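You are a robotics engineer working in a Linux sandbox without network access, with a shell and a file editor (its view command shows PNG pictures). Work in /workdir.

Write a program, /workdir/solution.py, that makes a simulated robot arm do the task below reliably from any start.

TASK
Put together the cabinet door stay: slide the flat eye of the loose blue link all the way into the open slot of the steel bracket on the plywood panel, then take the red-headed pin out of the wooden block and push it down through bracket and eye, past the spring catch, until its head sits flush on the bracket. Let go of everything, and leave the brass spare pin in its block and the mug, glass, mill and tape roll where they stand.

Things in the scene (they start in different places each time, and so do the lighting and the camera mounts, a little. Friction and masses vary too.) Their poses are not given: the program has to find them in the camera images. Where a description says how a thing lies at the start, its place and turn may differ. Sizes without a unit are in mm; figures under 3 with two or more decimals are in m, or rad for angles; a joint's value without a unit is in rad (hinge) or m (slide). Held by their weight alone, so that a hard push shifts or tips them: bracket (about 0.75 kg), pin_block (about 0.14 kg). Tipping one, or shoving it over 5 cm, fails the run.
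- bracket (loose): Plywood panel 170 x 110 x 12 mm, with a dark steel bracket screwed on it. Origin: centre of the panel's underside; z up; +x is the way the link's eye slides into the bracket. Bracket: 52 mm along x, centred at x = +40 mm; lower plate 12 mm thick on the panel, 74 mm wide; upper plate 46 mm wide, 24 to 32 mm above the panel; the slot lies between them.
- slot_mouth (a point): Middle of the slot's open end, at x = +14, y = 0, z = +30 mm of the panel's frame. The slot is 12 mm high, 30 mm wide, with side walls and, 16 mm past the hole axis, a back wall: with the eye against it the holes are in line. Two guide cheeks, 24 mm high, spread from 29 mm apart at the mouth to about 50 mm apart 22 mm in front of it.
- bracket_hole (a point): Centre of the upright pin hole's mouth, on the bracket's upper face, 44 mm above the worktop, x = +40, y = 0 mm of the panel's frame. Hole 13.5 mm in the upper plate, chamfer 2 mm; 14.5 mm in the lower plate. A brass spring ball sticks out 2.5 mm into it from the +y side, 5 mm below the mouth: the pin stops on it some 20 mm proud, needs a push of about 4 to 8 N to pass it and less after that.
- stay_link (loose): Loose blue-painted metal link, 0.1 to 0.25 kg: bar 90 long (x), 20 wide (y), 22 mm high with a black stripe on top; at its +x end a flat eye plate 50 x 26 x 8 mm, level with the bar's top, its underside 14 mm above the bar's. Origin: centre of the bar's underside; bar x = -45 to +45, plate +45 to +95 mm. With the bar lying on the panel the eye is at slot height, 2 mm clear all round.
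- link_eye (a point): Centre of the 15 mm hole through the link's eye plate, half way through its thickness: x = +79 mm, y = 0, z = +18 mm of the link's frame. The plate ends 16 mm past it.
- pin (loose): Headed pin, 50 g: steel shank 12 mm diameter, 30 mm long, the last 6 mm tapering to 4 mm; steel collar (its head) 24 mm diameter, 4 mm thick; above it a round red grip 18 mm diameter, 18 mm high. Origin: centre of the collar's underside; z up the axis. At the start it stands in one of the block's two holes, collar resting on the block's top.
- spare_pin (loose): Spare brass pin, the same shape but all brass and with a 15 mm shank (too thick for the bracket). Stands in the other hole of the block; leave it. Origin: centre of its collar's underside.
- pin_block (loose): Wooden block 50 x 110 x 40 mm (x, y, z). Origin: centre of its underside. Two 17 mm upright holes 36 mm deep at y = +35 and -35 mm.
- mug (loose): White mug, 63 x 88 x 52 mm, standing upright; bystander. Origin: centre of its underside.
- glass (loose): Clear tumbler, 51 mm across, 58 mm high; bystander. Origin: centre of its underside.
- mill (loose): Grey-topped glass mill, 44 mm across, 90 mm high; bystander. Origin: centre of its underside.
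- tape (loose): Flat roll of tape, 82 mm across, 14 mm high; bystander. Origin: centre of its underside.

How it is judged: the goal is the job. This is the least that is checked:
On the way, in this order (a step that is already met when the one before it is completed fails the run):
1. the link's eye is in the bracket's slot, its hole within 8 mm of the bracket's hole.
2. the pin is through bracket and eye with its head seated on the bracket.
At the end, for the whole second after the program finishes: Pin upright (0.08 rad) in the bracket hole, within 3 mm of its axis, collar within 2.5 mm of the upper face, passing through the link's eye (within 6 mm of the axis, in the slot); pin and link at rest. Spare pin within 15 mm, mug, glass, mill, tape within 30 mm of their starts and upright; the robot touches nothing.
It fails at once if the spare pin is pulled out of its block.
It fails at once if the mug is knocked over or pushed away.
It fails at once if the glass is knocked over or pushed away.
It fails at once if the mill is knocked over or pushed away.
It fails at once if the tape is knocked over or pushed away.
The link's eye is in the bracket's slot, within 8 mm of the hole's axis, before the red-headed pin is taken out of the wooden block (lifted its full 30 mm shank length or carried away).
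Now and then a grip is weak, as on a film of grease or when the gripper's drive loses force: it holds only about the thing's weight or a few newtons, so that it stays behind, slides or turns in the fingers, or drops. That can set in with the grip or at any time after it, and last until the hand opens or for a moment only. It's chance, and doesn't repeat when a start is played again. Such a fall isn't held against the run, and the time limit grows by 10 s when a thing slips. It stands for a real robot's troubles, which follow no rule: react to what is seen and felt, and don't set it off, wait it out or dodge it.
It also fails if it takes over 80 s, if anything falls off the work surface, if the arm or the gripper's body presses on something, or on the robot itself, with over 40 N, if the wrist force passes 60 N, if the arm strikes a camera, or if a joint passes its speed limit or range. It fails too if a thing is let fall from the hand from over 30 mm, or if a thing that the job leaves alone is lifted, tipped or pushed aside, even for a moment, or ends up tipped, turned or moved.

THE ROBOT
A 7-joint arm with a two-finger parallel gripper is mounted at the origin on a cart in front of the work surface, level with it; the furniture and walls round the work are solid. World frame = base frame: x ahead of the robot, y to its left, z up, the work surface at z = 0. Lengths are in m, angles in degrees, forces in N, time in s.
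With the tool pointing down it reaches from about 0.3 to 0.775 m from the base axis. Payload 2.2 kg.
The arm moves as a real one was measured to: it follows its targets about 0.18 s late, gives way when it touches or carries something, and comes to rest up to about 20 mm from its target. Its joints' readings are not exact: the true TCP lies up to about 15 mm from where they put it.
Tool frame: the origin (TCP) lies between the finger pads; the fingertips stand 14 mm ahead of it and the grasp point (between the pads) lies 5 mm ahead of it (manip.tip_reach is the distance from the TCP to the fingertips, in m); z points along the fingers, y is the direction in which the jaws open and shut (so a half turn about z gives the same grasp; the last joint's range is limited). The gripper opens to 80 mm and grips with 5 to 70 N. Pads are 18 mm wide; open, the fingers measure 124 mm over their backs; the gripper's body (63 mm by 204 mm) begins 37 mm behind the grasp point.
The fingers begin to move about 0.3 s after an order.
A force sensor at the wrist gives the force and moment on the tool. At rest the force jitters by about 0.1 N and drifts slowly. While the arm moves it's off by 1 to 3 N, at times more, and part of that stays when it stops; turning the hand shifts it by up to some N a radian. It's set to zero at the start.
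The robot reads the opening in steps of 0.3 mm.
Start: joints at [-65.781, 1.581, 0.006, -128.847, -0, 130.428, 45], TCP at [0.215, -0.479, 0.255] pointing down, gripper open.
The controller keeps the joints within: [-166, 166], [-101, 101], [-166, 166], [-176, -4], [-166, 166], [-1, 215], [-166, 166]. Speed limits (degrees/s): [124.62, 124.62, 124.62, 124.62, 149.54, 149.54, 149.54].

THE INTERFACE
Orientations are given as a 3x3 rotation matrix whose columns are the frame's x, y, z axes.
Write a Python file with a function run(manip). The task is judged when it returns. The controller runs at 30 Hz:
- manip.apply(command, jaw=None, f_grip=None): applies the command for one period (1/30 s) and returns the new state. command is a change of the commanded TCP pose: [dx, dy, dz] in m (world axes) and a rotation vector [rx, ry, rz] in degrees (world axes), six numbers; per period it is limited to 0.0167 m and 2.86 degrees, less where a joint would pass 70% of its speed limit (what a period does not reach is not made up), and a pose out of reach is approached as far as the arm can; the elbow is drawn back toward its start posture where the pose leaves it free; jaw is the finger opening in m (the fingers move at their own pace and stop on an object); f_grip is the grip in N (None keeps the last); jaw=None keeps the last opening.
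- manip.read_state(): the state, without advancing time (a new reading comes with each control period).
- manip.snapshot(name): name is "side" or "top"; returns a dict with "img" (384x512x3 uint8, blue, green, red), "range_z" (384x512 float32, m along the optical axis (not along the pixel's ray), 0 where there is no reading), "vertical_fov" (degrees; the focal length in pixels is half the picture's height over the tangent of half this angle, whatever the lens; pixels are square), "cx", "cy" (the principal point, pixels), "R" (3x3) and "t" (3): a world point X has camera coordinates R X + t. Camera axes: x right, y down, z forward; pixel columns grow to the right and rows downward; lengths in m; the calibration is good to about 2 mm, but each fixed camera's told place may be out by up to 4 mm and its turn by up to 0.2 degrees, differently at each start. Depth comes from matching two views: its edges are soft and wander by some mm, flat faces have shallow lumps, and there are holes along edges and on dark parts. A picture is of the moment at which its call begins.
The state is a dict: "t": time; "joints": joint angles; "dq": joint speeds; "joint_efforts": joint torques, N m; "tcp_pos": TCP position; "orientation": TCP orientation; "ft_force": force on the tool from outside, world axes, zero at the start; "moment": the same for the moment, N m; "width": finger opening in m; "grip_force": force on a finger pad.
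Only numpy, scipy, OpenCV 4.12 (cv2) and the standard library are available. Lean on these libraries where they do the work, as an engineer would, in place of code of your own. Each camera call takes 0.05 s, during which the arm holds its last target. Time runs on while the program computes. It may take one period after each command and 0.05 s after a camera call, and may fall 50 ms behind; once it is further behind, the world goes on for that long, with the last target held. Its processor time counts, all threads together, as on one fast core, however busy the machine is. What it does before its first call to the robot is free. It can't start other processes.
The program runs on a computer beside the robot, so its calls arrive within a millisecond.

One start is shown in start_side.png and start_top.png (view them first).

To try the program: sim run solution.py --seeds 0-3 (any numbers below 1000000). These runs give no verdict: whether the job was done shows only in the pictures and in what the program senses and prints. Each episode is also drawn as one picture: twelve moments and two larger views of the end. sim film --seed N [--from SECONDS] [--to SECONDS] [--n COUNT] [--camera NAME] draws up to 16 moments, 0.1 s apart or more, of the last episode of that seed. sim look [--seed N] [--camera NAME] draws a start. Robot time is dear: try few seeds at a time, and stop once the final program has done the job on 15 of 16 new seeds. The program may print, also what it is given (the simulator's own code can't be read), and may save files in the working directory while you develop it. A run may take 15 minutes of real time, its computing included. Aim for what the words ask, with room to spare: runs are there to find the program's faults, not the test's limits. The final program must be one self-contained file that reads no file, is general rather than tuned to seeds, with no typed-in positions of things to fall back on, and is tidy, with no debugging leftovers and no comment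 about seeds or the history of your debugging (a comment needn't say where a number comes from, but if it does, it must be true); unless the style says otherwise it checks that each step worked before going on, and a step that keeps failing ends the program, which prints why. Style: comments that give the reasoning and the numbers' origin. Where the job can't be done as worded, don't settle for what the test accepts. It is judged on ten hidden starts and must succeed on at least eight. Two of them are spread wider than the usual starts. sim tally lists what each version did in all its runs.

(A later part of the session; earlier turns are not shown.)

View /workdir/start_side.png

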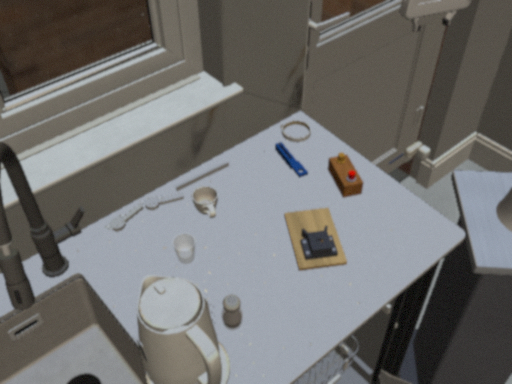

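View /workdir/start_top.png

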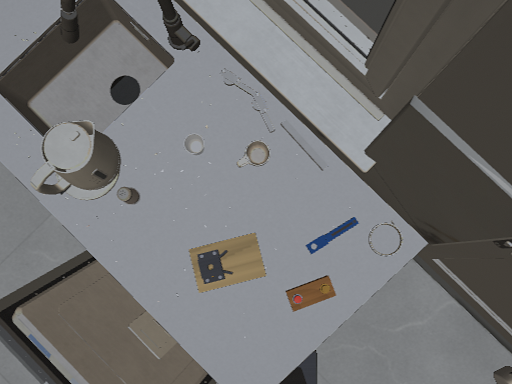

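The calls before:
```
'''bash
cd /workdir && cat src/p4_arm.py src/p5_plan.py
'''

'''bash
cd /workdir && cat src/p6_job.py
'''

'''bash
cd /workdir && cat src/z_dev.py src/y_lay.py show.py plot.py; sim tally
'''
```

```text
# ---------------------------------------------------------------- moving the arm

# Fitted to a log of the arm's motion: it acts like springs at the tool and in the joints,
# with dry friction in each joint that leaves it stuck some 5 mm from its target.
TOOL_SPRINGS = np.array([330, 330, 330, 14, 14, 14])         # N/m, N m/rad
JOINT_SPRINGS = np.array([40, 30, 50, 25, 35, 25, 10])       # N m/rad
JOINT_FRICTION = np.array([0.65, 1.0, 0.6, 1.0, 0.85, 0.65, 0.5])  # N m
LAG_STEPS = 5  # the stated 0.18 s
PUSH_STIFFNESS = 700  # N/m, about what those springs give at the TCP


# A part in the hand: its clearance boxes, its pose in the tool frame and the opening it takes.
Load = namedtuple("Load", "name boxes pose width")


class Arm:
    """Makes the true tool follow a reference x = (TCP x, y, z, yaw, pitch, roll)."""

    def __init__(self, manip):
        self.manip, self.calibration = manip, Calibration()
        self.sense(manip.read_state())
        self.command = self.tool.copy()
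        self.x = np.r_[self.position, yaw_of(self.tool), 0, 0]
        self.past = deque([hand_pose(self.x)], maxlen=LAG_STEPS + 1)
        self.trim = np.zeros(6)
        self.jaw, self.grip = self.width, 40.0
        self.held = None  # the Load between the fingers
        self.zero = self.force

    def sense(self, state):
        self.state, self.width, self.force = state, state["width"], np.array(state["ft_force"])
        self.tool, self.jacobian = self.calibration.tool(state["joints"])
        self.position = self.tool[:3, 3]

    def step(self, x=None, pushing=None, weight=0.0):
        """One control period.

        `pushing` is the direction in which a contact is expected, `weight` a downward force in N.
        The gains were tuned on a model of the arm fitted to the same log as the springs.
        """
        if x is not None:
            self.x = np.array(x, float)
        goal, J = hand_pose(self.x), self.jacobian
        self.past.append(goal)
        error, late_error = twist(goal, self.tool), twist(self.past[0], self.tool)
        torque = -J[2] * weight
        if pushing is not None:
            # A lead beyond 3 mm is turned into a pure force, which does not bend the arm aside.
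            lead = max(pushing @ error[:3] - 3 * MM, 0)
            error[:3] -= lead * pushing
            late_error[:3] -= pushing * (pushing @ late_error[:3])
            torque += J[:3].T @ pushing * lead * PUSH_STIFFNESS
        # Each joint is helped over its friction toward where it should be...
        ahead = error - 0.04 * J @ np.radians(self.state["dq"])
        torque += 0.8 * JOINT_FRICTION * np.clip(np.degrees(np.linalg.pinv(J) @ ahead) / 0.5, -1, 1)
        assist = J @ np.linalg.solve((J.T * TOOL_SPRINGS) @ J + np.diag(JOINT_SPRINGS), torque)
        # ...and what is left, mostly sag, is integrated, but not a fast move's lag.
        band = np.r_[[3 * MM] * 3, [np.radians(0.75)] * 3]
        late_error = np.clip(late_error, -band, band)
        haste = (np.abs(twist(goal, self.past[0])) / band).max() / 2.8
        self.trim = np.clip(self.trim + 3 * DT * late_error / (1 + haste ** 2), -8 * band, 8 * band)
        read = np.eye(4)
        read[:3, :3], read[:3, 3] = self.state["orientation"], self.state["tcp_pos"]
        d = twist(nudged(read, error + assist + self.trim + 0.4 * late_error), self.command)
        # Stay inside the controller's limits per period, so that self.command remains true.
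        d /= max(1, np.linalg.norm(d[:3]) / 0.016, np.degrees(np.linalg.norm(d[3:])) / 2.8,
                 np.degrees(np.abs(np.linalg.pinv(J) @ d)).max() / 2.75)
        self.command = nudged(self.command, d)
        self.sense(self.manip.apply(np.r_[d[:3], np.degrees(d[3:])], self.jaw, self.grip))
        if self.held and self.width < self.held.width - 8 * MM:
            name, self.held = self.held.name, None
            raise Setback(f"the {name} slipped out of the fingers")

    def wait(self, seconds):
        for _ in range(round(seconds / DT)):
            self.step()

    def settle(self, within=1.2 * MM, timeout=1.2):
        """Wait until the hand stands still on its reference; 0.3 degrees counts as 1 mm."""
        for _ in range(round(timeout / DT)):
            error = twist(hand_pose(self.x), self.tool) * [1, 1, 1, 0.19, 0.19, 0.19]
            speed = np.linalg.norm(self.jacobian[:3] @ np.radians(self.state["dq"]))
            if np.abs(error).max() < within and speed < 5 * within:
                return
            self.step()

    def follow(self, path):
        """Run along a path through free space, and draw back if something is hit."""
        zero = self.force
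        for i, x in enumerate(path):
            self.step(x)
            if np.linalg.norm(self.force - zero) > 15:
                for back in trajectory([x, path[max(i - 12, 0)]]):
                    self.step(back)
                raise Setback("the hand bumped into something")

    def move(self, x, speed=0.2):
        self.follow(trajectory([self.x, x], speed))

    def stop_here(self, direction):
        """Take back the lead that the reference has over the hand in a direction."""
        self.x = shifted(self.x, -direction * (direction @ (self.x[:3] - self.position)))
        self.past.extend([hand_pose(self.x)] * LAG_STEPS)

    def lower(self, z, slow_from):
        """Go down to height z; True if stopped on the way by something pushing back with 3 N.

        The last stretch is slow, as 20 mm/s onto the worktop already gave a 12 N knock.
        """
        self.zero, speed, patience = self.force, 0, 15
        while patience and self.position[2] > z + 1 * MM:
            speed = min(speed + 0.2 * DT, 0.045 if self.x[2] > slow_from else 0.018)
            self.step(shifted(self.x, -UP * min(speed * DT, self.x[2] - z)))
            if self.force[2] - self.zero[2] > 3:
                self.stop_here(UP)
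                return True
            patience -= self.x[2] < z + 0.1 * MM
        return False

    def press(self, floor, limit, zero=None):
        """Push down with up to `limit` N, giving way sideways, until the hand gets no further.

        False if it reaches the height `floor` instead. Forces count from `zero`, or from now.
        """
        self.zero, stalled = self.force if zero is None else zero, deque(maxlen=10)
        for _ in range(round(7 / DT)):
            force = self.force - self.zero
            spare = limit - force[2]
            stalled.append(self.position if spare < 2 else np.full(3, np.nan))
            if self.position[2] < floor:
                return False
            if len(stalled) == stalled.maxlen and np.ptp(stalled, axis=0).max() < 0.4 * MM:
                break
            velocity = np.r_[1.5 * MM * soft(force[:2], 1.0), -0.022 * np.clip(spare / 2, -0.5, 1)]
            self.step(shifted(self.x, velocity * DT), -UP)
        DBG('pressed', self.position * 1e3, force)
        return True

    def fingers(self, opening, force=None):
        """Order an opening and wait until the fingers are there or have stopped on something."""
        self.jaw, self.grip, self.held = opening, force or self.grip, None
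        widths = []
        while len(widths) < 2 / DT and abs(self.width - opening) > 1.5 * MM:
            self.step()
            widths.append(self.width)
            # They start 0.3 s after the order.
            if len(widths) > 0.45 / DT and np.ptp(widths[-4:]) < 0.4 * MM:
                break


# ---------------------------------------------------------------- keeping clear of things

def box(x0, x1, y0, y1, z0, z1, rounding=0):
    """(centre, half sizes, radius of the upright edges) of a box given in mm."""
    low, high = np.array([x0, y0, z0]) * MM, np.array([x1, y1, z1]) * MM
    return (low + high) / 2, (high - low) / 2, rounding * MM


def hand_boxes(opening):
    """Fingers, gripper body and wrist in the tool frame.

    Sizes are the task's, and the depth pictures' for the body's slimmer lower part and the wrist.
    """
    w = opening / 2 / MM
    # The boxes overlap, so that a point deep inside the hand is deep inside one of them.
    return [box(-10, 10, w, w + 12, -60, 13.6), box(-10, 10, -w - 12, -w, -60, 13.6),
            box(-11, 11, w, w + 24, -60, -5), box(-11, 11, -w - 24, -w, -60, -5),
            box(-26, 26, -102, 102, -120, -32, 6), box(-31.5, 31.5, -102, 102, -120, -55, 8),
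            box(-32, 32, -30, 90, -145, -60), box(-45, 45, -45, 45, -290, -100, 45)]


# Carried parts in their own frames. They reach upward, as things are known by their tops.
LINK_BOXES = [box(-45, 45, -10, 10, 0, 80), box(45, 95, -13, 13, 14, 80)]
LYING_PIN_BOXES = [box(-30, 22, -12, 12, 0, 60)]
PIN_BOXES = [box(-6, 6, -6, 6, -30, 0, 6), box(-12, 12, -12, 12, 0, 60, 12)]


def clearance(boxes, T, points):
    """Least distance from boxes at pose T to some points; negative for a point inside."""
    p, least = local(T, points).T, 1.0
    for centre, half, rounding in boxes if len(points) else []:
        x, y, z = np.abs(p - centre[:, None]) - half[:, None] + [[rounding], [rounding], [0]]
        flat = (np.hypot(np.maximum(x, 0), np.maximum(y, 0)) + np.minimum(np.maximum(x, y), 0)
                - rounding)
        least = min(least, (np.hypot(np.maximum(flat, 0), np.maximum(z, 0))
                            + np.minimum(np.maximum(flat, z), 0)).min())
    return least


def around(points, position, radius):
    return points[np.linalg.norm(points[:, :2] - position[:2], axis=1) < radius]


def top_points(solids, T):
    """Points, 5 mm apart, on the rims of a known part's solids, and some within them."""
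    points = []
    for outline, _, z in solids:
        xy = np.array(outline, float)
        rim = np.vstack([np.linspace(a, b, int(np.linalg.norm(b - a) / 5) + 1, endpoint=False)
                         for a, b in zip(xy, np.roll(xy, 1, 0))])
        rings = [rim] + [xy.mean(0) + (rim[::3] - xy.mean(0)) * k for k in (0.7, 0.35)]
        points += [np.c_[ring, np.full(len(ring), z)] for ring in rings]
    return place(T, np.vstack(points) * MM)


def find_tape(camera, z):
    """Points on the tape roll, whose thin wall shows only as a faint ring in the heights z."""
    r = np.hypot(*np.mgrid[-22:23, -22:23]) * camera.pose[2, 3] / camera.focal / MM
    ring, beside = np.abs(r - 39) < 3, np.abs(np.abs(r - 39) - 10) < 2.5
    kernel = (ring / ring.sum() - beside / beside.sum()).astype(np.float32)
    flat = np.abs(z) < 18 * MM
    score = cv2.filter2D(np.where(flat, z, 0).astype(np.float32), -1, kernel)
    score[cv2.blur(flat.astype(np.float32), (39, 39)) < 0.7] = 0
    centre = camera.at_height(cv2.minMaxLoc(score)[3], 10 * MM)
    return top_points([(circle(0, 0, 43), 0, 16)], pose(centre * [1, 1, 0]))


def find_clutter(top, side, parts, hand):
    """Points on everything that stands over the worktop, except the parts and the robot."""
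    p = top.points()
    z = cv2.medianBlur(np.nan_to_num(p[..., 2], nan=-1), 3)
    known = np.zeros(z.shape, np.uint8)
    for solids, T in parts:
        for solid in solids:
            rim = top_points([solid], T)
            uv = top.camera.project(np.vstack([rim, rim * [1, 1, 0]]))
            cv2.fillConvexPoly(known, cv2.convexHull(uv.round().astype(np.int32)), 1)
    z[cv2.dilate(known, np.ones((7, 7), np.uint8)) > 0] = 0
    # Thin rims read far too low (the mug's at 30 mm), so each reading is raised, along its
    # ray, to the least height of a listed bystander that could have given it.
    found = [p[z > 95 * MM], find_tape(top.camera, z)]
    for low, high, raised in ((6, 19, 16), (19, 60, 58), (60, 95, 90)):
        found.append(top.camera.at_height(np.argwhere((z > low * MM) & (z <= high * MM))[:, ::-1],
                                          raised * MM))
    # The side camera adds the wall under the window sill. Its pixels on depth edges are dropped,
    # as they hang in mid-air.
    depth, kernel = np.nan_to_num(side.depth), np.ones((5, 5), np.uint8)
    p = side.points()[cv2.dilate(depth, kernel) - cv2.erode(depth, kernel) < 30 * MM]
    p = np.vstack(found + [p[p[:, 2] > 70 * MM]])
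    p = p[np.isfinite(p[:, 0])]
    p = p[(p[:, 2] < 0.45) & (np.hypot(p[:, 0], p[:, 1]) < 1.0)
          & (np.hypot(p[:, 0], p[:, 1]) > 0.25)]
    # The arm stands along the line from its base to the hand.
    along = np.clip(p[:, :2] @ hand[:2] / (hand[:2] @ hand[:2]), 0, 1)
    p = p[(np.linalg.norm(p[:, :2] - along[:, None] * hand[:2], axis=1) > 0.18) | (p[:, 2] < 0.1)]
    # Thin out by averaging over cells: 6 mm for the low things, 12 mm for walls.
    size = np.where(p[:, 2:] < 95 * MM, 6 * MM, 12 * MM)
    cells = (np.floor(p / size).astype(int) + 500) @ [2000000, 2000, 2] + (size[:, 0] > 6 * MM)
    _, index, count = np.unique(cells, return_inverse=True, return_counts=True)
    return np.column_stack([np.bincount(index, c) / count for c in p.T])


def trajectory(waypoints, speed=0.3):
    """One reference per period along straight legs, with start, corners and end rounded off."""
    samples = [waypoints[0]]
    for a, b in zip(waypoints, waypoints[1:]):
        # Up and down is where things are near, so that goes at half speed. 70 degrees/s leaves
        # the follower room within the controller's 86; leaning swings the whole forearm, and is slower.
        time = max(np.linalg.norm((b - a)[:3] * [1, 1, 2]) / speed,
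                   np.linalg.norm((b - a)[3:] * [1, 1.6, 1.6]) / 70)
        samples += list(np.linspace(a, b, int(np.ceil(time / DT)) + 1)[1:])
    padded = np.pad(samples, ((9, 9), (0, 0)), mode="edge")
    return np.lib.stride_tricks.sliding_window_view(padded, 10, axis=0).mean(2)[1:]


def toward_base(x, distance):
    return shifted(x, np.r_[-distance * x[:2] / np.linalg.norm(x[:2]), 0])


def room(x, points, opening, load=None):
    """Clearance of the hand at x, and of its Load."""
    T, points = hand_pose(x), around(points, x, 0.2 + 0.004 * np.abs(x[4:]).max())
    # A leaning body must also miss the worktop itself.
    lowest = T[2, 3] - 32 * MM * T[2, 2] - np.abs(T[2, :2]) @ (26 * MM, 102 * MM)
    least = min(clearance(hand_boxes(opening), T, points), lowest)
    return min(least, clearance(load.boxes, T @ load.pose, points)) if load else least


def plan_route(start, goal, points, opening, load=None, margin=14 * MM):
    """The first of some ever more roundabout routes that keeps the margin, else the best."""
    ends = [(x, room(x, points, opening, load)) for x in (start, goal)]
    detours = sorted(itertools.product((0, 0.02, 0.045, 0.08), (0, 0.06, 0.13), (0, 0.06, 0.13)),
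                     key=lambda d: 3 * d[0] + d[1] + d[2])
    best, best_spare = None, -np.inf
    for rise, back_first, back_last in detours:
        first, last = start.copy(), goal.copy()
        if rise:
            level = min(start[2], goal[2]) + rise
            first[2], last[2] = max(first[2], level), max(last[2], level)
        path = trajectory([start, first, toward_base(first, back_first),
                           toward_base(last, back_last), last, goal])
        spare = np.inf
        for x in path[::2]:
            # Close to a tight end it is enough that the room grows on the way out of it.
            wanted = min([margin] + [c - 1 * MM + 0.1 * np.linalg.norm((x - end)[:3])
                                     for end, c in ends])
            spare = min(spare, room(x, points, opening, load) - wanted)
            if spare <= min(best_spare, 0):
                break
        if spare >= 0:
            return path
        if spare > best_spare:
            best, best_spare = path, spare
    return best


def within_wrist_range(x):
    """x with its yaw wound so that the last joint can reach it, or None.

    With the hand down that joint stands at 45 + bearing - yaw, and may go to +-166.
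    """
    middle = 45 + np.degrees(np.arctan2(x[1], x[0]))
    turn = wrap(x[3] - middle)
    return np.r_[x[:3], middle + turn, x[4:]] if abs(turn) < 158 else None


def leaning_room(x, points, opening):
    """Clearance of hand and forearm in a steeply leaning pose; -inf if the arm cannot take it."""
    bearing = np.degrees(np.arctan2(x[1], x[0]))
    q = np.array([bearing, 20, 0, -130, 0, 150, 45 + bearing - x[3]])
    moving = [0, 1, 3, 4, 5, 6]  # the controller draws the elbow, joint 3, back to 0
    for share in np.minimum(np.arange(16) / 10, 1):
        T, J, frames = kinematics(q)
        error = twist(hand_pose(x * [1, 1, 1, 1, share, share]), T)
        J = J[:, moving]
        q[moving] += np.degrees(np.linalg.solve(J.T @ J + 1e-3 * np.eye(6), J.T @ error))
    if np.abs(error).max() > 3e-3 or np.any(q < JOINT_LOW + 12) or np.any(q > JOINT_HIGH - 12) or q[3] > -45:
        return -np.inf
    # The wrist joint and the forearm's end beside it are balls of about 60 mm radius.
    balls = place(frames[5], [(0, 0, 0), (0, 0, -0.08)])
    free = min(np.linalg.norm(points - ball, axis=1).min() for ball in balls)
    return min(min(free, balls[:, 2].min()) - 0.06, room(x, points, opening))


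def hand_at(part, grasp):
    """Hand coordinates for a grasp, which is given as hand coordinates in the part's frame."""
    return np.r_[place(part, grasp[:3]), yaw_of(part) + grasp[3],
                 grasp[4] + pitch_of(part) * np.cos(np.radians(grasp[3])), grasp[5]]


def half_turn(grasp):
    """The same grasp with the fingers swapped."""
    return np.r_[grasp[:3], grasp[3] + 180, -grasp[4:]]


LEAST_ROOM = 4 * MM  # twice the error left in the hand's position


def best_of(options, clearance_of, enough=10 * MM):
    """Of (cost, option) pairs, the option with most mm of clearance less cost, and that clearance.

    Clearance beyond `enough` earns nothing, so the search stops early in an open place, and each
    mm short of LEAST_ROOM counts five times.
    """
    best, best_room, best_score = None, -np.inf, -np.inf
    for cost, option in sorted(options, key=lambda pair: pair[0]):
        if enough / MM - cost <= best_score:
            break
        free = clearance_of(option)
        score = (min(free, enough) + 4 * min(free - LEAST_ROOM, 0)) / MM - cost
        if score > best_score:
            best, best_room, best_score = option, free, score
    return best, best_room


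HOVER = 28 * MM  # the fingertips then clear the link, and a carried link the bracket, by 10 mm


def link_grasps(sideways=(0, -10, 10, -22, 22), pitches=(0, -10, -20, 20, -32), rolls=(0,),
                skews=(0,)):
    """(cost, grasp) pairs for the link's bar; the costs, in mm of clearance, are a judgement.

    Best is the centre of mass with the fingertips 5 mm over the support. To miss a neighbour the
    hand may go along the bar, higher, or lean; or stand aside, so that closing pulls the link over.
    """
    for along, aside, gap, pitch, roll, skew in itertools.product(
            (10, 0, 24, -18, 36, -36), sideways, (5, 10), pitches, rolls, skews):
        cost = (0.9 * np.sqrt(abs(along - 10)) + abs(aside) / 12 + (gap - 5) / 6 + abs(pitch) / 10
                + abs(roll) / 6 + abs(skew) / 8)
        lowest_corner = (TIP_REACH / MM * np.cos(np.radians(pitch))
                         + 9 * np.sin(np.radians(abs(pitch)))
                         + (25 + abs(aside)) * np.sin(np.radians(abs(roll))) / 2)
        yield cost, np.r_[np.array([along, aside, gap + lowest_corner]) * MM, skew, pitch, roll]


def opening_for(grasp):
    """Finger opening that leaves 10 mm beside the bar, as far as the gripper's 80 mm allow."""
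    askew = abs(grasp[3] - centred(grasp)[3]) + abs(grasp[5])  # each degree takes about 0.4 mm
    return min(BAR_WIDTH + 2 * abs(grasp[1]) + (20 + 0.4 * askew) * MM, 80 * MM)


def centred(grasp):
    """The grasp once the closing fingers have pulled the bar between them."""
    return np.r_[grasp[0], 0, grasp[2], 180 * round(grasp[3] / 180), grasp[4:]]


def pick_room(link, grasp, points):
    """Clearance of the hand as it comes down on the link, and of the link if that gets pulled."""
    x = hand_at(link, grasp)
    free = room(x, points, opening_for(grasp))
    if free > 0:
        free = min(free, room(shifted(x, HOVER * UP), points, opening_for(grasp)))
    if free > 0 and np.any(grasp != centred(grasp)):
        pulled = hand_pose(x) @ np.linalg.inv(hand_pose(centred(grasp)))
        free = min(free, clearance(LINK_BOXES, pulled, around(points, x, 0.15)))
    return free


ENTRY_TIP_X = 7 * MM  # between the cheeks and short of the mouth; the link's weight is on the panel
HOME_TIP_X = HOLE[0] + LINK_TIP_X - EYE_X


def link_on_panel(panel, tip_x, slant=0.0):
    """The link on its way in, its tip at tip_x. A slant is taken out before the slot would jam."""
    slant *= np.clip((34 * MM - tip_x) / (18 * MM), 0, 1)
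    return panel @ pose((tip_x, 0, PANEL_TOP), slant) @ pose((-LINK_TIP_X, 0, 0))


def plan_entry(panel, points):
    """The slant at which to lay the link down so that its overhanging tail misses things."""
    points = around(points[points[:, 2] > PANEL_TOP + 2 * MM], place(panel, (-0.11, 0, 0)), 0.1)
    return best_of(((abs(slant) / 4, slant) for slant in (0, -5, 5, -10, 10, -15, 15)),
                   lambda slant: min(clearance(LINK_BOXES, link_on_panel(panel, x * MM, slant), points)
                                     for x in (ENTRY_TIP_X / MM, 16, 22, 28, 34)))


def slide_room(panel, grasp, points, start_x, slant):
    """Clearance of the hand while it slides the link in and lets go."""
    xs = [hand_at(link_on_panel(panel, x, slant), centred(grasp))
          for x in np.linspace(start_x, HOME_TIP_X + 3 * MM, 3)]
    return min(room(x, points, 34 * MM) for x in xs + [shifted(x, HOVER * UP) for x in xs[::2]])
```

```text
# ---------------------------------------------------------------- the job

LINK_GRIP, PIN_GRIP = 50.0, 40.0  # N
PIN_OPENING = 38 * MM  # 7 mm clear of the collar on either side
PIN_GRASP = COLLAR + 2.5 * MM + TIP_REACH  # tips just over the collar, to push on it should they slip
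# Grasps of a pin on its side, in a frame on the worktop under its collar, x toward its head.
# Both keep the fingertips 2.5 mm over the worktop and the pads just off the collar. Leaning by 50
# degrees over the head, the hand stands the pin up by leaning as far the other way.
FLAT_GRASP = np.array([15.5 * MM, 0, 2.5 * MM + TIP_REACH, 0, 0, 0])
LEANING_GRASP = np.array([23.8 * MM, 0, 18.2 * MM, 0, 50, 0])
SEATING_FORCE = 14.0  # N; the spring catch takes up to 8
TRIES = 4


class Job:
    def __init__(self, manip):
        self.manip, self.arm = manip, Arm(manip)
        # The blur, in pixels, is that at which drawn parts match each camera's pictures best.
        self.top, self.side = Camera(manip, "top", 0.3), Camera(manip, "side", 1.0)
        above, beside = self.top.look(4), self.side.look(3)
        self.top.level(above)
        self.side.level(beside)
        self.panel = self.block = self.before = None
        self.locate(above, beside)
        register(beside, [(BRACKET, self.panel), (BLOCK, self.block), (LINK, self.link)])
        self.clutter = find_clutter(above, beside,
                                    [(BRACKET_SOLIDS, self.panel), (LINK_SOLIDS, self.link),
                                     (BLOCK_WITH_PINS, self.block)], self.arm.position)
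        worktop = ~(above.points()[..., 2] < -15 * MM)
        self.inland = cv2.distanceTransform(cv2.medianBlur(worktop.astype(np.uint8), 9), cv2.DIST_L2, 5)
        self.first_panel = self.panel
        self.calibrated = self.pin_pressed = False
        self.slide_grasp = None

    def run(self):
        """Do whatever the last look says is next, until a look shows the job done."""
        tries = Counter()
        while not (self.link_is_home() and self.pin_is_seated()):
            step, name = ((self.fit_pin, "seating the pin") if self.link_is_home()
                          else (self.fit_link, "sliding the link in"))
            tries[name] += 1
            if tries[name] > TRIES + 1:
                raise GiveUp(f"{name} did not work in {TRIES + 1} tries")
            self.say(name)
            try:
                step()
            except Setback as setback:
                self.say(setback)
                self.empty_hand()
            self.look_again()
        self.say("done: the link is home and the pin is seated")

    def say(self, text):
        print(f"{self.arm.state['t']:5.1f} s: {text}")

    # ------------------------------------------------------------ looking

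    def locate(self, above, beside):
        """Find all the parts in views that the arm is out of."""
        panel, block = find_woodwork(above)
        self.panel = self.panel if panel is None else panel
        self.block = self.block if block is None else block
        if self.panel is None or self.block is None:
            raise GiveUp("the panel or the pin block is not in sight")
        self.link = find_link(above, self.panel)
        self.pin_place, self.pin = find_pin(above, beside, self.before, self.panel, self.block)
        if self.pin_place == "block":
            self.before, self.socket = above, self.pin[:3, 3]
        DBG('located', *[np.r_[T[:2, 3] * 1e3, yaw_of(T)] for T in (self.panel, self.block, self.link)], 'tip', self.link_tip() * 1e3, self.pin_place, None if self.pin is None else (local(self.panel, self.pin[:3, 3]) - HOLE) * 1e3)

    def look_again(self):
        """Take the hand out of the cameras' way and find everything afresh."""
        arm = self.arm
        # Near the base and on its way back to the start, the arm hides none of the worktop.
        aside = np.array([0.29, -0.24, 0.15, np.clip(arm.x[3], -110, 140), 0, 0])
        for _ in range(2):
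            try:
                self.travel(aside)
                break
            except Setback as setback:
                self.say(setback)
                aside[2] += 0.05
        arm.wait(0.2)
        self.locate(self.top.look(3), self.side.look(2))

    def sight_hand(self):
        """Correct the arm's calibration where it stands; returns the side view that was used."""
        arm, calibration = self.arm, self.arm.calibration
        arm.settle(3 * MM)
        joints = arm.state["joints"]
        above, beside = self.top.look(), self.side.look()
        # The hand may still creep by a fraction of a mm while the pictures are taken.
        joints_after = self.manip.read_state()["joints"]
        looks = [(see_cap, above, joints)] if np.abs(arm.x[4:]).max() < 25 else []
        # Beyond 55 degrees from broadside too little of the body's side is seen.
        if facing(self.side, arm.tool) > 0.57 and np.abs(arm.x[4:]).max() < 35:
            looks += [(see, beside, (joints + joints_after) / 2) for see in (see_ledge, see_body)]
        calibration.loosen()
        seen = []
        for see, view, q in looks:
            seen.append(see(view, calibration.tool(q)[0]))
            calibration.update(q, seen[-1])
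        self.calibrated |= sum(map(bool, seen)) >= 2
        arm.sense(self.manip.read_state())
        DBG('sight', *[np.array([s[2] for s in k]) * 1e3 for k in seen], twist(arm.tool, kinematics(arm.state['joints'])[0]) * [1e3, 1e3, 1e3, 57, 57, 57])
        return beside

    def calibrate_near(self, goal):
        """First sighting of the hand: on the way to `goal`, but clear by more than its error."""
        points, broadside = self.obstacles(), 90 if goal[3] > -10 else -90
        yaw = np.clip(goal[3], broadside - 35, broadside + 35)
        for position in np.linspace(goal[:2], self.panel[:2, 3], TRIES):
            stops = [((back + 2 * up) / 0.02, toward_base(np.r_[position, 0.11 + up, yaw, 0, 0], back))
                     for back in (0, 0.04, 0.08, 0.12, 0.16) for up in (0, 0.03)]
            stop, _ = best_of(stops, lambda x: room(x, points, self.arm.jaw), 32 * MM)
            self.travel(stop, margin=32 * MM)
            self.sight_hand()
            if self.calibrated:
                return
        raise GiveUp("the cameras do not make out the hand")

    # ------------------------------------------------------------ getting about

    def obstacles(self, panel=True, link=True, pin=True):
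        points = [self.clutter, top_points(BLOCK_WITH_PINS, self.block)]
        points += [top_points(BRACKET_SOLIDS, self.panel)] if panel else []
        points += [top_points(LINK_SOLIDS, self.link)] if link else []
        if pin and self.pin_place != "block":
            points.append(top_points(PIN_SOLIDS, self.pin))
        return np.vstack(points)

    def on_worktop(self, points, margin):
        """Whether points of the worktop's plane lie well inside its edge."""
        cols, rows = np.clip(self.top.project(points).round().astype(int), 0,
                             np.array(self.inland.shape[::-1]) - 1).T
        return self.inland[rows, cols].min() * self.top.pose[2, 3] / self.top.focal > margin

    def travel(self, goal, margin=14 * MM):
        arm = self.arm
        carried = arm.held and arm.held.name
        points = self.obstacles(link=carried != "link", pin=carried != "pin")
        arm.follow(plan_route(arm.x, goal, points, max(arm.width, arm.jaw), arm.held, margin))

    def rise(self, height=HOVER):
        self.arm.move(shifted(self.arm.x, height * UP))

    def come_down(self, goal, what):
        """Bring the open hand from above to `goal`."""
        arm = self.arm
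        if not self.calibrated:
            self.calibrate_near(goal)
        self.travel(shifted(goal, HOVER * UP))
        self.sight_hand()
        arm.settle()
        if arm.lower(goal[2], slow_from=goal[2] + 6 * MM) and arm.position[2] > goal[2] + 4 * MM:
            raise Setback(f"the hand was stopped on its way down to the {what}")

    def let_go(self, rise=HOVER):
        self.arm.fingers(min(self.arm.width + 14 * MM, 80 * MM))
        self.rise(rise)

    def put_down(self, ends, next_room):
        """Put the held part down flat in the nearest open place; returns its pose there.

        `ends` are its ends in its own frame, and `next_room` gives the clearance that its next
        grasp would have at a pose.
        """
        arm, name = self.arm, self.arm.held.name
        points = self.obstacles(link=name != "link", pin=name != "pin")
        held = hand_pose(arm.x) @ arm.held.pose
        grasp = np.r_[local(held, arm.x[:3]), wrap(arm.x[3] - yaw_of(held)), arm.x[4:]]
        grasp[4] -= pitch_of(held) * np.cos(np.radians(grasp[3]))

        def room_at(spot):
            x = within_wrist_range(hand_at(spot, grasp))
            if (x is None or not 0.42 < np.linalg.norm(x[:2]) < 0.7
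                    or not self.on_worktop(place(spot, ends), 0.04)):
                return -np.inf
            near = around(points, x, 0.33)
            free = room(x, near, 40 * MM, arm.held)
            return min(free, next_room(spot, near) + 5 * MM) if free > 0 else free

        steps = np.arange(-6, 7) * 0.035
        spots = [(np.hypot(dx, dy) / 0.03 + abs(turn) / 30,
                  pose((held[0, 3] + dx, held[1, 3] + dy, 0), yaw_of(held) + turn))
                 for dx in steps for dy in steps for turn in (0, -30, 30, -60, 60, -100, 100)]
        spot, free = best_of(spots, room_at, 18 * MM)
        DBG('park', np.r_[spot[:2, 3] * 1e3, yaw_of(spot)], free * 1e3)
        if free < LEAST_ROOM:
            raise GiveUp(f"there is no open place for the {name}")
        goal = within_wrist_range(hand_at(spot, grasp))
        self.travel(shifted(goal, (HOVER + 10 * MM) * UP))
        arm.settle(4 * MM)
        arm.lower(goal[2] - 6 * MM, slow_from=goal[2] + 10 * MM)
        if arm.position[2] > goal[2] + 4 * MM:
            # It hangs askew: with the lightest grip the worktop turns it flat again.
            arm.grip = 5.0
            arm.press(goal[2], 10, arm.zero)
            arm.stop_here(UP)
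        self.let_go()
        return spot

    def empty_hand(self):
        """After a setback: put away what is still held, and lift the fingers clear."""
        arm = self.arm
        try:
            if arm.held:
                put_away = (self.park_link if arm.held.name == "link" else
                            self.return_pin if arm.held.boxes is PIN_BOXES else self.park_pin)
                return put_away()
        except Setback as setback:
            self.say(setback)
            if arm.held:
                raise GiveUp(f"the {arm.held.name} cannot be put down safely") from None
        if arm.state["grip_force"] > 0 and arm.width > 3 * MM:
            arm.fingers(min(arm.width + 14 * MM, 80 * MM))
        arm.stop_here(UP)
        self.rise(np.clip(0.1 - arm.x[2], 0, HOVER))

    # ------------------------------------------------------------ the link

    def link_tip(self):
        return local(self.panel, place(self.link, (LINK_TIP_X, 0, 0)))

    def link_is_home(self):
        # The pin's taper draws the eye into line from up to 5.5 mm; this leaves a margin.
        return self.link_is_started() and abs(self.link_tip()[0] - HOME_TIP_X) < 3 * MM

    def link_is_started(self):
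        """Whether the link lies on the panel with its eye between the cheeks or in the slot."""
        tip = self.link_tip()
        return (-4 * MM < tip[0] < HOME_TIP_X + 5 * MM and abs(tip[1]) < 9 * MM
                and abs(tip[2] - PANEL_TOP) < 8 * MM and abs(self.link_slant()) < 20)

    def link_slant(self):
        return wrap(yaw_of(self.link) - yaw_of(self.panel))

    def round_the_slot(self):
        """What the hand may meet while it slides the link; the plywood is its floor."""
        points = around(self.obstacles(link=False), place(self.panel, (-0.06, 0, 0)), 0.28)
        return points[points[:, 2] > PANEL_TOP + 2 * MM]

    def fit_link(self):
        if self.link_is_started():
            start_x, slant = self.link_tip()[0], self.link_slant()
            self.link = pose(np.r_[self.link[:2, 3], PANEL_TOP], yaw_of(self.link))
            points = self.round_the_slot()
            self.slide_grasp, _ = best_of(link_grasps((0,)), lambda g: min(
                pick_room(self.link, g, points), slide_room(self.panel, g, points, start_x, slant)))
            return self.slide_link(self.take_link(self.orient(self.slide_grasp, [self.link])), slant)
        slant, tail_room = plan_entry(self.panel, self.obstacles(panel=False, link=False))
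        if tail_room < 3 * MM and self.make_room():
            return
        entry, near_panel = link_on_panel(self.panel, ENTRY_TIP_X, slant), self.round_the_slot()
        near_link = around(self.obstacles(link=False), self.link[:3, 3], 0.22)

        @functools.cache
        def room_at_panel(grasp):
            return slide_room(self.panel, np.array(grasp), near_panel, ENTRY_TIP_X, slant)

        def room_throughout(grasp):
            free = room_at_panel(tuple(centred(grasp)))
            return min(free, pick_room(self.link, grasp, near_link)) if free > 0 else free

        # Pulled over by a finger away from its centre of mass, the link turns and wedges askew.
        square = [(cost, g) for cost, g in link_grasps() if not g[1] or abs(g[0] - LINK_COM_X) < 5 * MM]
        grasp, free = best_of(square, room_throughout)
        DBG('plan', grasp * [1e3, 1e3, 1e3, 1, 1, 1], free * 1e3, slant, tail_room * 1e3)
        # Moving the link first helps only if it is at the link that room is short.
        self.slide_grasp, free_at_panel = best_of(link_grasps((0,)), lambda g: room_at_panel(tuple(g)))
        if free_at_panel < 0:
            raise GiveUp("there is no room for the hand beside the bracket")
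        cramped = free < min(LEAST_ROOM, free_at_panel - 1 * MM) or free < 0
        grasp = self.orient(grasp, [self.link, entry])
        if grasp is None or cramped:
            return self.restage_link(near_link)
        grasp = self.take_link(grasp)
        self.rise()
        self.slide_link(self.lay_link_at(entry, grasp), slant)

    def orient(self, grasp, poses):
        """Of a grasp and its half turn, the one that the wrist reaches at all poses soonest."""
        choices = []
        for g in (grasp, half_turn(grasp)):
            xs = [within_wrist_range(hand_at(T, g)) for T in poses]
            if all(x is not None for x in xs):
                choices.append((np.abs(np.diff([self.arm.x[3]] + [x[3] for x in xs])).sum(), g))
        return min(choices, key=lambda choice: choice[0])[1] if choices else None

    def take_link(self, grasp, slack=1.5 * MM):
        """Grip the link where it lies; returns the grasp that was really got."""
        self.arm.jaw = opening_for(grasp)
        self.come_down(within_wrist_range(hand_at(self.link, grasp)), "link")
        return self.close_on_link(grasp, slack)

    def close_on_link(self, grasp, slack=1.5 * MM):
        """An opening more than `slack` over the bar's width means that it sits askew."""
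< truncated lines 298-313 >
...ye_shift(self.sight_hand(), arm.tool @ arm.held.pose)
        # The cheeks leave 5 mm on either side. Lengthwise, a slipping link tips or sinks rather
        # than slides, and up to 20 mm of that at the eye is put right on the panel.
        if shift is None or abs(shift[1]) > 6 * MM or abs(shift[0]) > 20 * MM:
            raise Setback("the link has turned in the fingers")
        arm.settle()
        touched = arm.lower(goal[2] - 6 * MM, slow_from=goal[2] + 10 * MM + abs(shift[0]))
        early = arm.position[2] - goal[2]
        DBG('laid', touched, (arm.position - goal[:3]) * 1e3)
        if not touched or early > 5 * MM + abs(shift[0]):
            self.rise()
            raise Setback("the link did not come to lie on the panel")
        if abs(early) < 2.5 * MM and abs(shift[0]) < 3.5 * MM:
            return grasp + [0, 0, early, 0, 0, 0]
        self.say("the link has slipped a little: letting it settle on the panel and gripping again")
        arm.fingers(34 * MM)
        arm.lower(goal[2], slow_from=goal[2] + 6 * MM)
        shift = eye_shift(self.side.look(), entry, covered(self.side, STEELWORK, self.panel))
        if shift is None or np.linalg.norm(shift) > 8 * MM:
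            raise Setback("the link has not settled before the slot")
        self.link = entry @ pose(shift)
        return self.close_on_link(grasp)

    def slide_link(self, grasp, slant):
        """Slide the held link along the panel until its eye meets the slot's back wall."""
        arm, forward, left = self.arm, self.panel[:3, 0], self.panel[:3, 1]
        in_hand = np.linalg.inv(hand_pose(grasp))

        def on_track(tip_x):
            x = hand_at(link_on_panel(self.panel, tip_x, slant), grasp)
            return np.r_[x[:3], arm.x[3] + wrap(x[3] - arm.x[3]), x[4:]]

        self.link = arm.tool @ in_hand
        start_x = tip_x = self.link_tip()[0]
        start_gap, aside, watched = arm.x - on_track(start_x), 0.0, start_x > 22 * MM
        drags = []
        # The panel itself slides at about 3 N, so the stroke ends 4 mm past the wall at most.
        while self.link_tip()[0] < HOME_TIP_X + 4 * MM and tip_x < HOME_TIP_X + 20 * MM:
            force, near_home = arm.force - arm.zero, self.link_tip()[0] > HOME_TIP_X - 6 * MM
            drags.append(-force @ forward)
            # The back wall shows as a lasting step on top of the sliding friction.
            if len(drags) > 5 and min(drags[-3:]) > min(np.median(drags) + (1.5 if near_home else 3), 5):
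                break
            tip_x += (0.015 if tip_x > HOME_TIP_X - 4 * MM else 0.025) * DT
            aside += 1.5 * MM * DT * soft(force @ left, 1.0)
            fading = start_gap * np.clip(1 - (tip_x - start_x) / (8 * MM), 0, 1)
            # A little weight keeps the bar on the panel, and so the eye at the slot's height.
            arm.step(shifted(on_track(tip_x) + fading, aside * left), forward, weight=1.5)
            self.link = arm.tool @ in_hand
            if len(drags) % 8 == 0: DBG(' slide', self.link_tip() * 1e3, force @ self.panel[:3, :3])
            # An eye that has caught on the mouth may shove the panel along almost unfelt.
            if not watched and self.link_tip()[0] > MOUTH_X + 11 * MM:
                watched, view = True, self.side.look()
                panel = fit_shape(view, BRACKET, self.panel, (6, 5, 4, 3), (0, 1), view.mask("blue"))[0]
                DBG('panel moved', local(self.panel, panel[:3, 3]) * 1e3)
                if local(self.panel, panel[:3, 3])[0] > 4 * MM:
                    break
        DBG('slid', self.link_tip() * 1e3, force @ self.panel[:3, :3])
        # Some lead is kept, or the hand would spring back with the link before the fingers open.
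        arm.stop_here(forward)
        arm.x = shifted(arm.x, 2 * MM * forward)
        self.let_go()

    def restage_link(self, points):
        """Move a link that cannot go straight to the panel to an open place, by any grasp."""
        self.say("moving the link to where it can be gripped better")
        grasp, free = best_of(link_grasps(), lambda g: pick_room(self.link, g, points))
        if free < LEAST_ROOM:
            awkward = link_grasps((0, -20, 20), (0, -20, 20), (0, -10, 10, -18, 18), (0, -20, 20))
            grasp, free = best_of(awkward, lambda g: pick_room(self.link, g, points), 7 * MM)
        DBG('restage', grasp * [1e3, 1e3, 1e3, 1, 1, 1], free * 1e3)
        if free < 0:
            raise GiveUp("there is no room for the hand round the link")
        self.take_link(self.orient(grasp, [self.link]), slack=12 * MM)
        self.rise()
        self.park_link()

    def park_link(self):
        """Put the held link down where it can be taken to the panel from."""
        entries = [link_on_panel(self.panel, ENTRY_TIP_X, slant) for slant in (-15, 15)]

        def next_room(spot, points):
            reachable = self.orient(self.slide_grasp, [spot] + entries) is not None
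            return pick_room(spot, self.slide_grasp, points) if reachable else -np.inf

        self.link = self.put_down([(-45 * MM, 0, 0), (LINK_TIP_X, 0, 0)], next_room)

    def make_room(self):
        """Push the panel a little way from what blocks the link's tail; False if it cannot be."""
        arm, forward = self.arm, self.panel[:3, 0]
        points, edge = self.obstacles(panel=False), top_points(BRACKET_SOLIDS[:1], np.eye(4))
        moved = np.linalg.norm((self.panel - self.first_panel)[:2, 3])
        # In all, the panel is moved by little more than half of the 50 mm allowed.
        for distance in np.arange(8 * MM, 30 * MM - moved, 4 * MM):
            panel = self.panel @ pose((distance, 0, 0))
            if (plan_entry(panel, self.obstacles(panel=False, link=False))[1] > 7 * MM
                    and clearance([box(0, 85, -55, 55, 0, 100)], panel, points) > 8 * MM
                    and self.on_worktop(place(panel, edge), 0)):
                break
        else:
            return False
        self.say(f"pushing the panel {distance / MM:.0f} mm on to make room for the link's tail")
        # The shut fingers, 18 mm wide, stand between the cheeks and push on the slot's upper lip.
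        grasp = self.orient(np.array([MOUTH_X - 16 * MM, 0, 37 * MM + TIP_REACH, 0, 0, 0]), [self.panel])
        goal = within_wrist_range(hand_at(self.panel, grasp))
        arm.jaw = 4 * MM
        self.come_down(goal, "bracket")
        arm.move(shifted(arm.x, (7 * MM + distance) * forward), speed=0.03)
        arm.settle(2 * MM)
        arm.move(shifted(arm.x, -5 * MM * forward))
        self.rise()
        return True

    # ------------------------------------------------------------ the pin

    def pin_is_seated(self):
        """Felt to go no further, and seen to sit on the bracket (the view is good to 1.5 mm)."""
        return (self.pin_pressed and self.pin_place == "bracket"
                and self.pin[2, 3] < HOLE[2] + 2.5 * MM)

    def hand_over(self, point, opening):
        """Upright hand coordinates at a point: clear of things, then broadside to the camera."""
        toward = self.side.pose[:2, 3] - point[:2]
        broadside, options = np.degrees(np.arctan2(toward[1], toward[0])), []
        for side, turn in itertools.product((0, 180), range(-90, 90, 15)):
            x = within_wrist_range(np.r_[point, broadside + side + turn, 0, 0])
            if x is not None:
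                options.append((abs(turn) / 12 + abs(x[3] - self.arm.x[3]) / 60, x))
        points = around(self.clutter, point, 0.22)
        return best_of(options, lambda x: min(room(shifted(x, up * UP), points, opening)
                                              for up in (0, 0.045)), 12 * MM)[0]

    def hand_for_hole(self, mouth):
        """Hand coordinates at which the held pin stands seated in a hole."""
        arm, in_hand = self.arm, self.arm.held.pose

        def seated(x):
            return shifted(x, mouth - (hand_pose(x) @ in_hand)[:3, 3])

        # The pin's axis in the tool frame tells how far the hand must lean to set it upright.
        lean = np.degrees(np.arctan2(-in_hand[0, 2], -in_hand[2, 2]))
        if abs(lean) < 10:
            return seated(self.hand_over(mouth + PIN_GRASP * UP, PIN_OPENING))
        points = around(self.obstacles(panel=False, pin=False), mouth, 0.4)
        options = [within_wrist_range(seated(np.r_[mouth, yaw, lean, 0])) for yaw in range(0, 360, 15)]
        goal, free = best_of([(abs(x[3] - arm.x[3]) / 20, x) for x in options if x is not None],
                             lambda x: leaning_room(x, points, PIN_OPENING), 15 * MM)
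        DBG('lean', goal, free * 1e3)
        if free < LEAST_ROOM:
            raise GiveUp("the hand cannot lean far enough at the hole to set the fallen pin upright")
        return goal

    def fit_pin(self):
        self.pin_pressed = False
        if self.pin_place == "bracket":
            return self.press_pin()
        if self.pin_place == "block":
            self.take_pin()
        elif not self.take_lying_pin():
            return
        self.pin_pressed = self.insert_pin(place(self.panel, HOLE))
        self.pin_place = "bracket"
        self.let_go()

    def close_on_pin(self, goal, headward):
        """Come down to `goal` and grip the red head, which lies `headward` of the collar."""
        arm = self.arm
        arm.jaw = PIN_OPENING
        self.come_down(goal, "pin")
        arm.settle(1 * MM, 0.4)
        arm.fingers(0, PIN_GRIP)
        if arm.width > PIN_GRIP_WIDTH + 3 * MM:  # on the collar, which is 6 mm wider
            arm.fingers(PIN_OPENING)
            arm.move(shifted(arm.x, 3 * MM * headward))
            arm.settle()
            arm.fingers(0)
        DBG('closed', arm.width * 1e3, arm.state['grip_force'], (arm.position - goal[:3]) * 1e3)
        if abs(arm.width - PIN_GRIP_WIDTH) > 3 * MM:
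            raise Setback(f"the fingers closed to {arm.width / MM:.0f} mm, not on the pin's head")

    def hold_pin(self, boxes, T):
        """Note that the pin, whose frame lay at T, is now centred between the fingers."""
        in_hand = np.linalg.inv(self.arm.tool) @ T
        in_hand[1, 3] = 0
        self.arm.held = Load("pin", boxes, in_hand, self.arm.width)

    def take_pin(self):
        """Grip the standing pin by its red head and draw it out of the block."""
        self.close_on_pin(self.hand_over(self.pin[:3, 3] + PIN_GRASP * UP, PIN_OPENING), UP)
        self.hold_pin(PIN_BOXES, self.pin)
        self.rise(SHANK + 14 * MM)

    def leaning_pick(self, bed, points):
        """Best hand coordinates for LEANING_GRASP of a pin lying on `bed`, and their clearance."""
        xs = [within_wrist_range(hand_at(bed, g)) for g in (LEANING_GRASP, half_turn(LEANING_GRASP))]
        return best_of([(abs(x[3] - 45) / 30, x) for x in xs if x is not None],
                       lambda x: leaning_room(x, points, PIN_OPENING))

    def take_lying_pin(self):
        """Pick up a fallen pin so that it can be set upright; False if it had to be moved first."""
        head = self.pin[:3, 2] * [1, 1, 0] / np.linalg.norm(self.pin[:2, 2])
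        bed = pose(self.pin[:3, 3] - 12 * MM * UP, np.degrees(np.arctan2(head[1], head[0])))
        points = around(self.obstacles(pin=False), bed[:3, 3], 0.4)
        points = points[points[:, 2] > bed[2, 3] + 2 * MM]
        goal, free = self.leaning_pick(bed, points)
        DBG('lying', np.r_[bed[:3, 3] * 1e3, yaw_of(bed)], self.pin[2, 2] * 57, goal, free * 1e3)
        if free > 7 * MM:
            self.say("picking up the fallen pin with the hand leaning")
            self.close_on_pin(goal, head)
            self.hold_pin(PIN_BOXES, self.pin)
            self.rise(0.06)
            return True
        self.say("moving the fallen pin to where the hand can lean over it")
        grasp, free = best_of([(abs(pitch) / 10, np.r_[FLAT_GRASP[:4], pitch, 0] + [0, 0, lift, 0, 0, 0])
                               for pitch, lift in ((0, 0), (-20, 2 * MM), (20, 2 * MM))],
                              lambda g: room(hand_at(bed, g), points, PIN_OPENING))
        if free < 0:
            raise GiveUp("the pin has fallen where the fingers cannot get at it")
        self.close_on_pin(within_wrist_range(hand_at(bed, self.orient(grasp, [bed]))), head)
        self.hold_pin(LYING_PIN_BOXES, bed)
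        self.rise()
        self.park_pin()
        return False

    def park_pin(self):
        """Lay the pin, held on its side, where the hand can lean over it."""
        bed = self.put_down([(-SHANK, 0, 0), (PIN_TOP, 0, 0)],
                            lambda spot, points: self.leaning_pick(spot, points)[1])
        self.pin = bed @ pose(12 * MM * UP, 0, 90)

    def insert_pin(self, mouth):
        """Carry the held pin to a hole and push it in; True if it was felt to go no further."""
        arm, seated = self.arm, self.hand_for_hole(mouth)
        self.travel(shifted(seated, (SHANK + 12 * MM) * UP))
        self.sight_hand()
        if seated[4]:
            arm.grip = PIN_GRIP / 2  # its tilt is less sure, so the hole must be able to turn it
        # Taper and chamfer catch the tip from 6.7 mm, so tries 7 mm apart leave no gap. The
        # likeliest error is across the jaws, where the fingers do not centre the pin.
        turn = pose((0, 0, 0), seated[3])
        for miss in place(turn, np.array([(0, 0, 0), (-7, 0, 0), (7, 0, 0), (0, 7, 0), (0, -7, 0)]) * MM):
            arm.move(shifted(seated, miss + (SHANK + 7 * MM) * UP))
            arm.settle(1 * MM)
            # Gently while the taper finds the hole, then hard enough to pass the catch.
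            arm.press(seated[2] + SHANK - 8 * MM, 5.0)
            stopped = arm.press(seated[2] - 12 * MM, SEATING_FORCE, arm.zero)
            arm.stop_here(UP)
            DBG('proud', (arm.position - seated[:3]) * 1e3)
            # On the top face it stands 30 mm proud, less the 4 mm it can slide up in the fingers.
            if arm.position[2] < seated[2] + 23 * MM:
                self.pin = pose(mouth + UP * max(arm.position[2] - seated[2], 0))
                return stopped
            self.rise(7 * MM)
        raise Setback("the pin did not find the hole")

    def return_pin(self):
        """Put the held pin back in the block, where it can be gripped afresh."""
        self.insert_pin(self.socket)
        self.let_go()

    def press_pin(self):
        """Push a pin that already stands in the bracket home with the shut fingertips."""
        arm = self.arm
        self.say("pressing the pin down with the fingertips")
        goal = self.hand_over(self.pin[:3, 3] + (PIN_TOP + TIP_REACH + 12 * MM) * UP, 0)
        arm.jaw = 0
        self.travel(goal)
        self.sight_hand()
        arm.settle()
        self.pin_pressed = arm.press(HOLE[2] + PIN_TOP + TIP_REACH - 6 * MM, SEATING_FORCE)
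        arm.stop_here(UP)
        self.rise(0.015)


def run(manip):
    try:
        Job(manip).run()
    except GiveUp as reason:
        print(f"Stopped: {reason}.")
```

```text


import pickle, os, traceback
np.set_printoptions(precision=1, suppress=True, linewidth=200)
_M = []
def DBG(*a):
    print(f"{_M[0].read_state()['t']:.2f}" if _M else '', *[round(float(x), 1) if isinstance(x, (float, np.floating)) else x for x in a])
class Rec:
    def __init__(s, m): s.m = m; s.log = []; s.shots = []; s.tip_reach = m.tip_reach
    def read_state(s): return s.m.read_state()
    def apply(s, c, jaw=None, f=None):
        r = s.m.apply(c, jaw, f); s.log.append(dict(r, c=c, jaw=jaw, f=f)); return r
    def snapshot(s, n):
        r = s.m.snapshot(n); s.shots.append((n, s.m.read_state(), r)); return r
_run = run
def run(m):
    r = Rec(m); _M[:] = [m]
    try: _run(r)
    except Exception: traceback.print_exc()
    k = len([x for x in os.listdir('/workdir/d') if x.startswith('r') and x.endswith('_0.pkl')])
    print('END', round(m.read_state()['t'], 1), 'rec', k)
    for n, s, f in r.shots: f['range_z'] = (np.minimum(f['range_z'], 6) * 1e4).astype(np.uint16)
    for i in range(0, len(r.shots), 50): pickle.dump((r.log, r.shots[i:i + 50]), open(f'/workdir/d/r{k}_{i // 50}.pkl', 'wb'))


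_take = Job.take_pin
def _lay(self):
    _take(self)
    if getattr(self, 'laid', 0): return
    self.laid = 1; arm = self.arm
    r = np.random.default_rng(int(self.panel[0, 3] * 1e6)); pts = self.obstacles()
    for _ in range(500):
        p = self.pin[:3, 3] + r.uniform(.25, .8) * (self.panel[:3, 3] - self.pin[:3, 3]) + r.normal(0, .04, 3)
        x = np.r_[p[:2], .052, r.uniform(0, 120), r.choice([-20, 20]), 0]
        if room(x, pts, .05, arm.held) > .02 and len(around(pts, x, .06)) == 0: break
    self.travel(shifted(x, .04 * UP)); arm.move(x); arm.settle(3 * MM); arm.fingers(.06); arm.wait(.3)
    raise Setback('TEST laid the pin down')
Job.take_pin = _lay
import sys,pickle,glob,numpy as np,cv2
def load(k):
    sh=[]
    for f in sorted(glob.glob(f'/workdir/d/r{k}_*.pkl')): log,s=pickle.load(open(f,'rb'));sh+=s
    for n,s,f in sh:f['range_z']=(f['range_z']*1e-4).astype(np.float32)
    return log,sh
if __name__=='__main__':
    log,sh=load(sys.argv[1]);t0,t1=(float(x) for x in sys.argv[2:4]);I=[];last={}
    for n,s,f in sh:
        if not t0<=s['t']<=t1 or s['t']-last.get(n,-9)<.2 or (len(sys.argv)>4 and n!=sys.argv[4]):continue
        last[n]=s['t'];p=f['R']@s['tcp_pos']+f['t'];F=192/np.tan(np.radians(f['vertical_fov'])/2);c=(p[:2]/p[2]*F+[f['cx'],f['cy']])
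        r=50 if n=='side' else 80
        im=cv2.resize(cv2.getRectSubPix(f['img'],(2*r,2*r),(round(c[0])+.5,round(c[1])+.5)),(400,400),interpolation=cv2.INTER_CUBIC);im=cv2.convertScaleAbs(im,alpha=1.3);cv2.putText(im,f"{n} {s['t']:.1f}",(5,20),0,.7,(0,255,255),2);I.append(im)
    I+=[I[0]*0]*(-len(I)%5);cv2.imwrite('a.png',np.vstack([np.hstack(I[i:i+5]) for i in range(0,len(I),5)]))
import sys,pickle,numpy as np,cv2
log,_=pickle.load(open(f'd/r{sys.argv[1]}_0.pkl','rb'));t0,t1=map(float,sys.argv[2:4]);L=[s for s in log if t0<=s['t']<=t1]
t=np.array([s['t'] for s in L]);im=np.full((1000,1900,3),255,np.uint8);X=(t-t0)/(t1-t0)*1900
for g in range(int(t0)+1,int(t1)+1):x=int((g-t0)/(t1-t0)*1900);cv2.line(im,(x,0),(x,1000),(220,220,220));cv2.putText(im,str(g),(x,12),0,.4,(0,0,0))
C=[(0,0,255),(0,160,0),(255,0,0),(0,160,200),(200,0,200),(160,160,0),(0,0,0)]
P=np.array([s['tcp_pos'] for s in L])
for y0,sc,name,A in((130,2,'vel mm/s',np.gradient(P,t,axis=0)*1e3),(380,10,'dq',np.array([s['dq'] for s in L])),(650,8,'F',np.array([s['ft_force'] for s in L])),(900,1.5,'width/grip/10*M',np.array([[s['width']*1e3,s['grip_force'],*(s['moment'][:2]*100)] for s in L]))):
    cv2.line(im,(0,y0),(1900,y0),(0,0,0));cv2.putText(im,f'{name} (100px={100/sc:.0f})',(5,y0-100),0,.5,(0,0,0))
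    for k in range(A.shape[1]):cv2.polylines(im,[np.c_[X,y0-np.clip(A[:,k]*sc,-125,135)].astype(np.int32)],False,C[k])
cv2.imwrite('a.png',im)
version 1, grab.py: 1 runs, on seeds 0; peak wrist force 0 N, highest fall 0 mm, largest shift of a thing to be left alone 0 mm
version 2, exp1.py: 1 runs, on seeds 0; peak wrist force 8 N, highest fall 0 mm, largest shift of a thing to be left alone 0 mm
version 3, sol_dev.py: 1 runs, on seeds 5; peak wrist force 18 N, highest fall 0 mm, largest shift of a thing to be left alone 0 mm
version 4, sol_dev.py: 3 runs, on seeds 0-2; peak wrist force 17 N, highest fall 0 mm, largest shift of a thing to be left alone 2 mm
version 5, sol_lay.py: 2 runs, on seeds 3-4; peak wrist force 6 N, highest fall 5 mm, largest shift of a thing to be left alone 4 mm
The program as it stands hasn't run.
```

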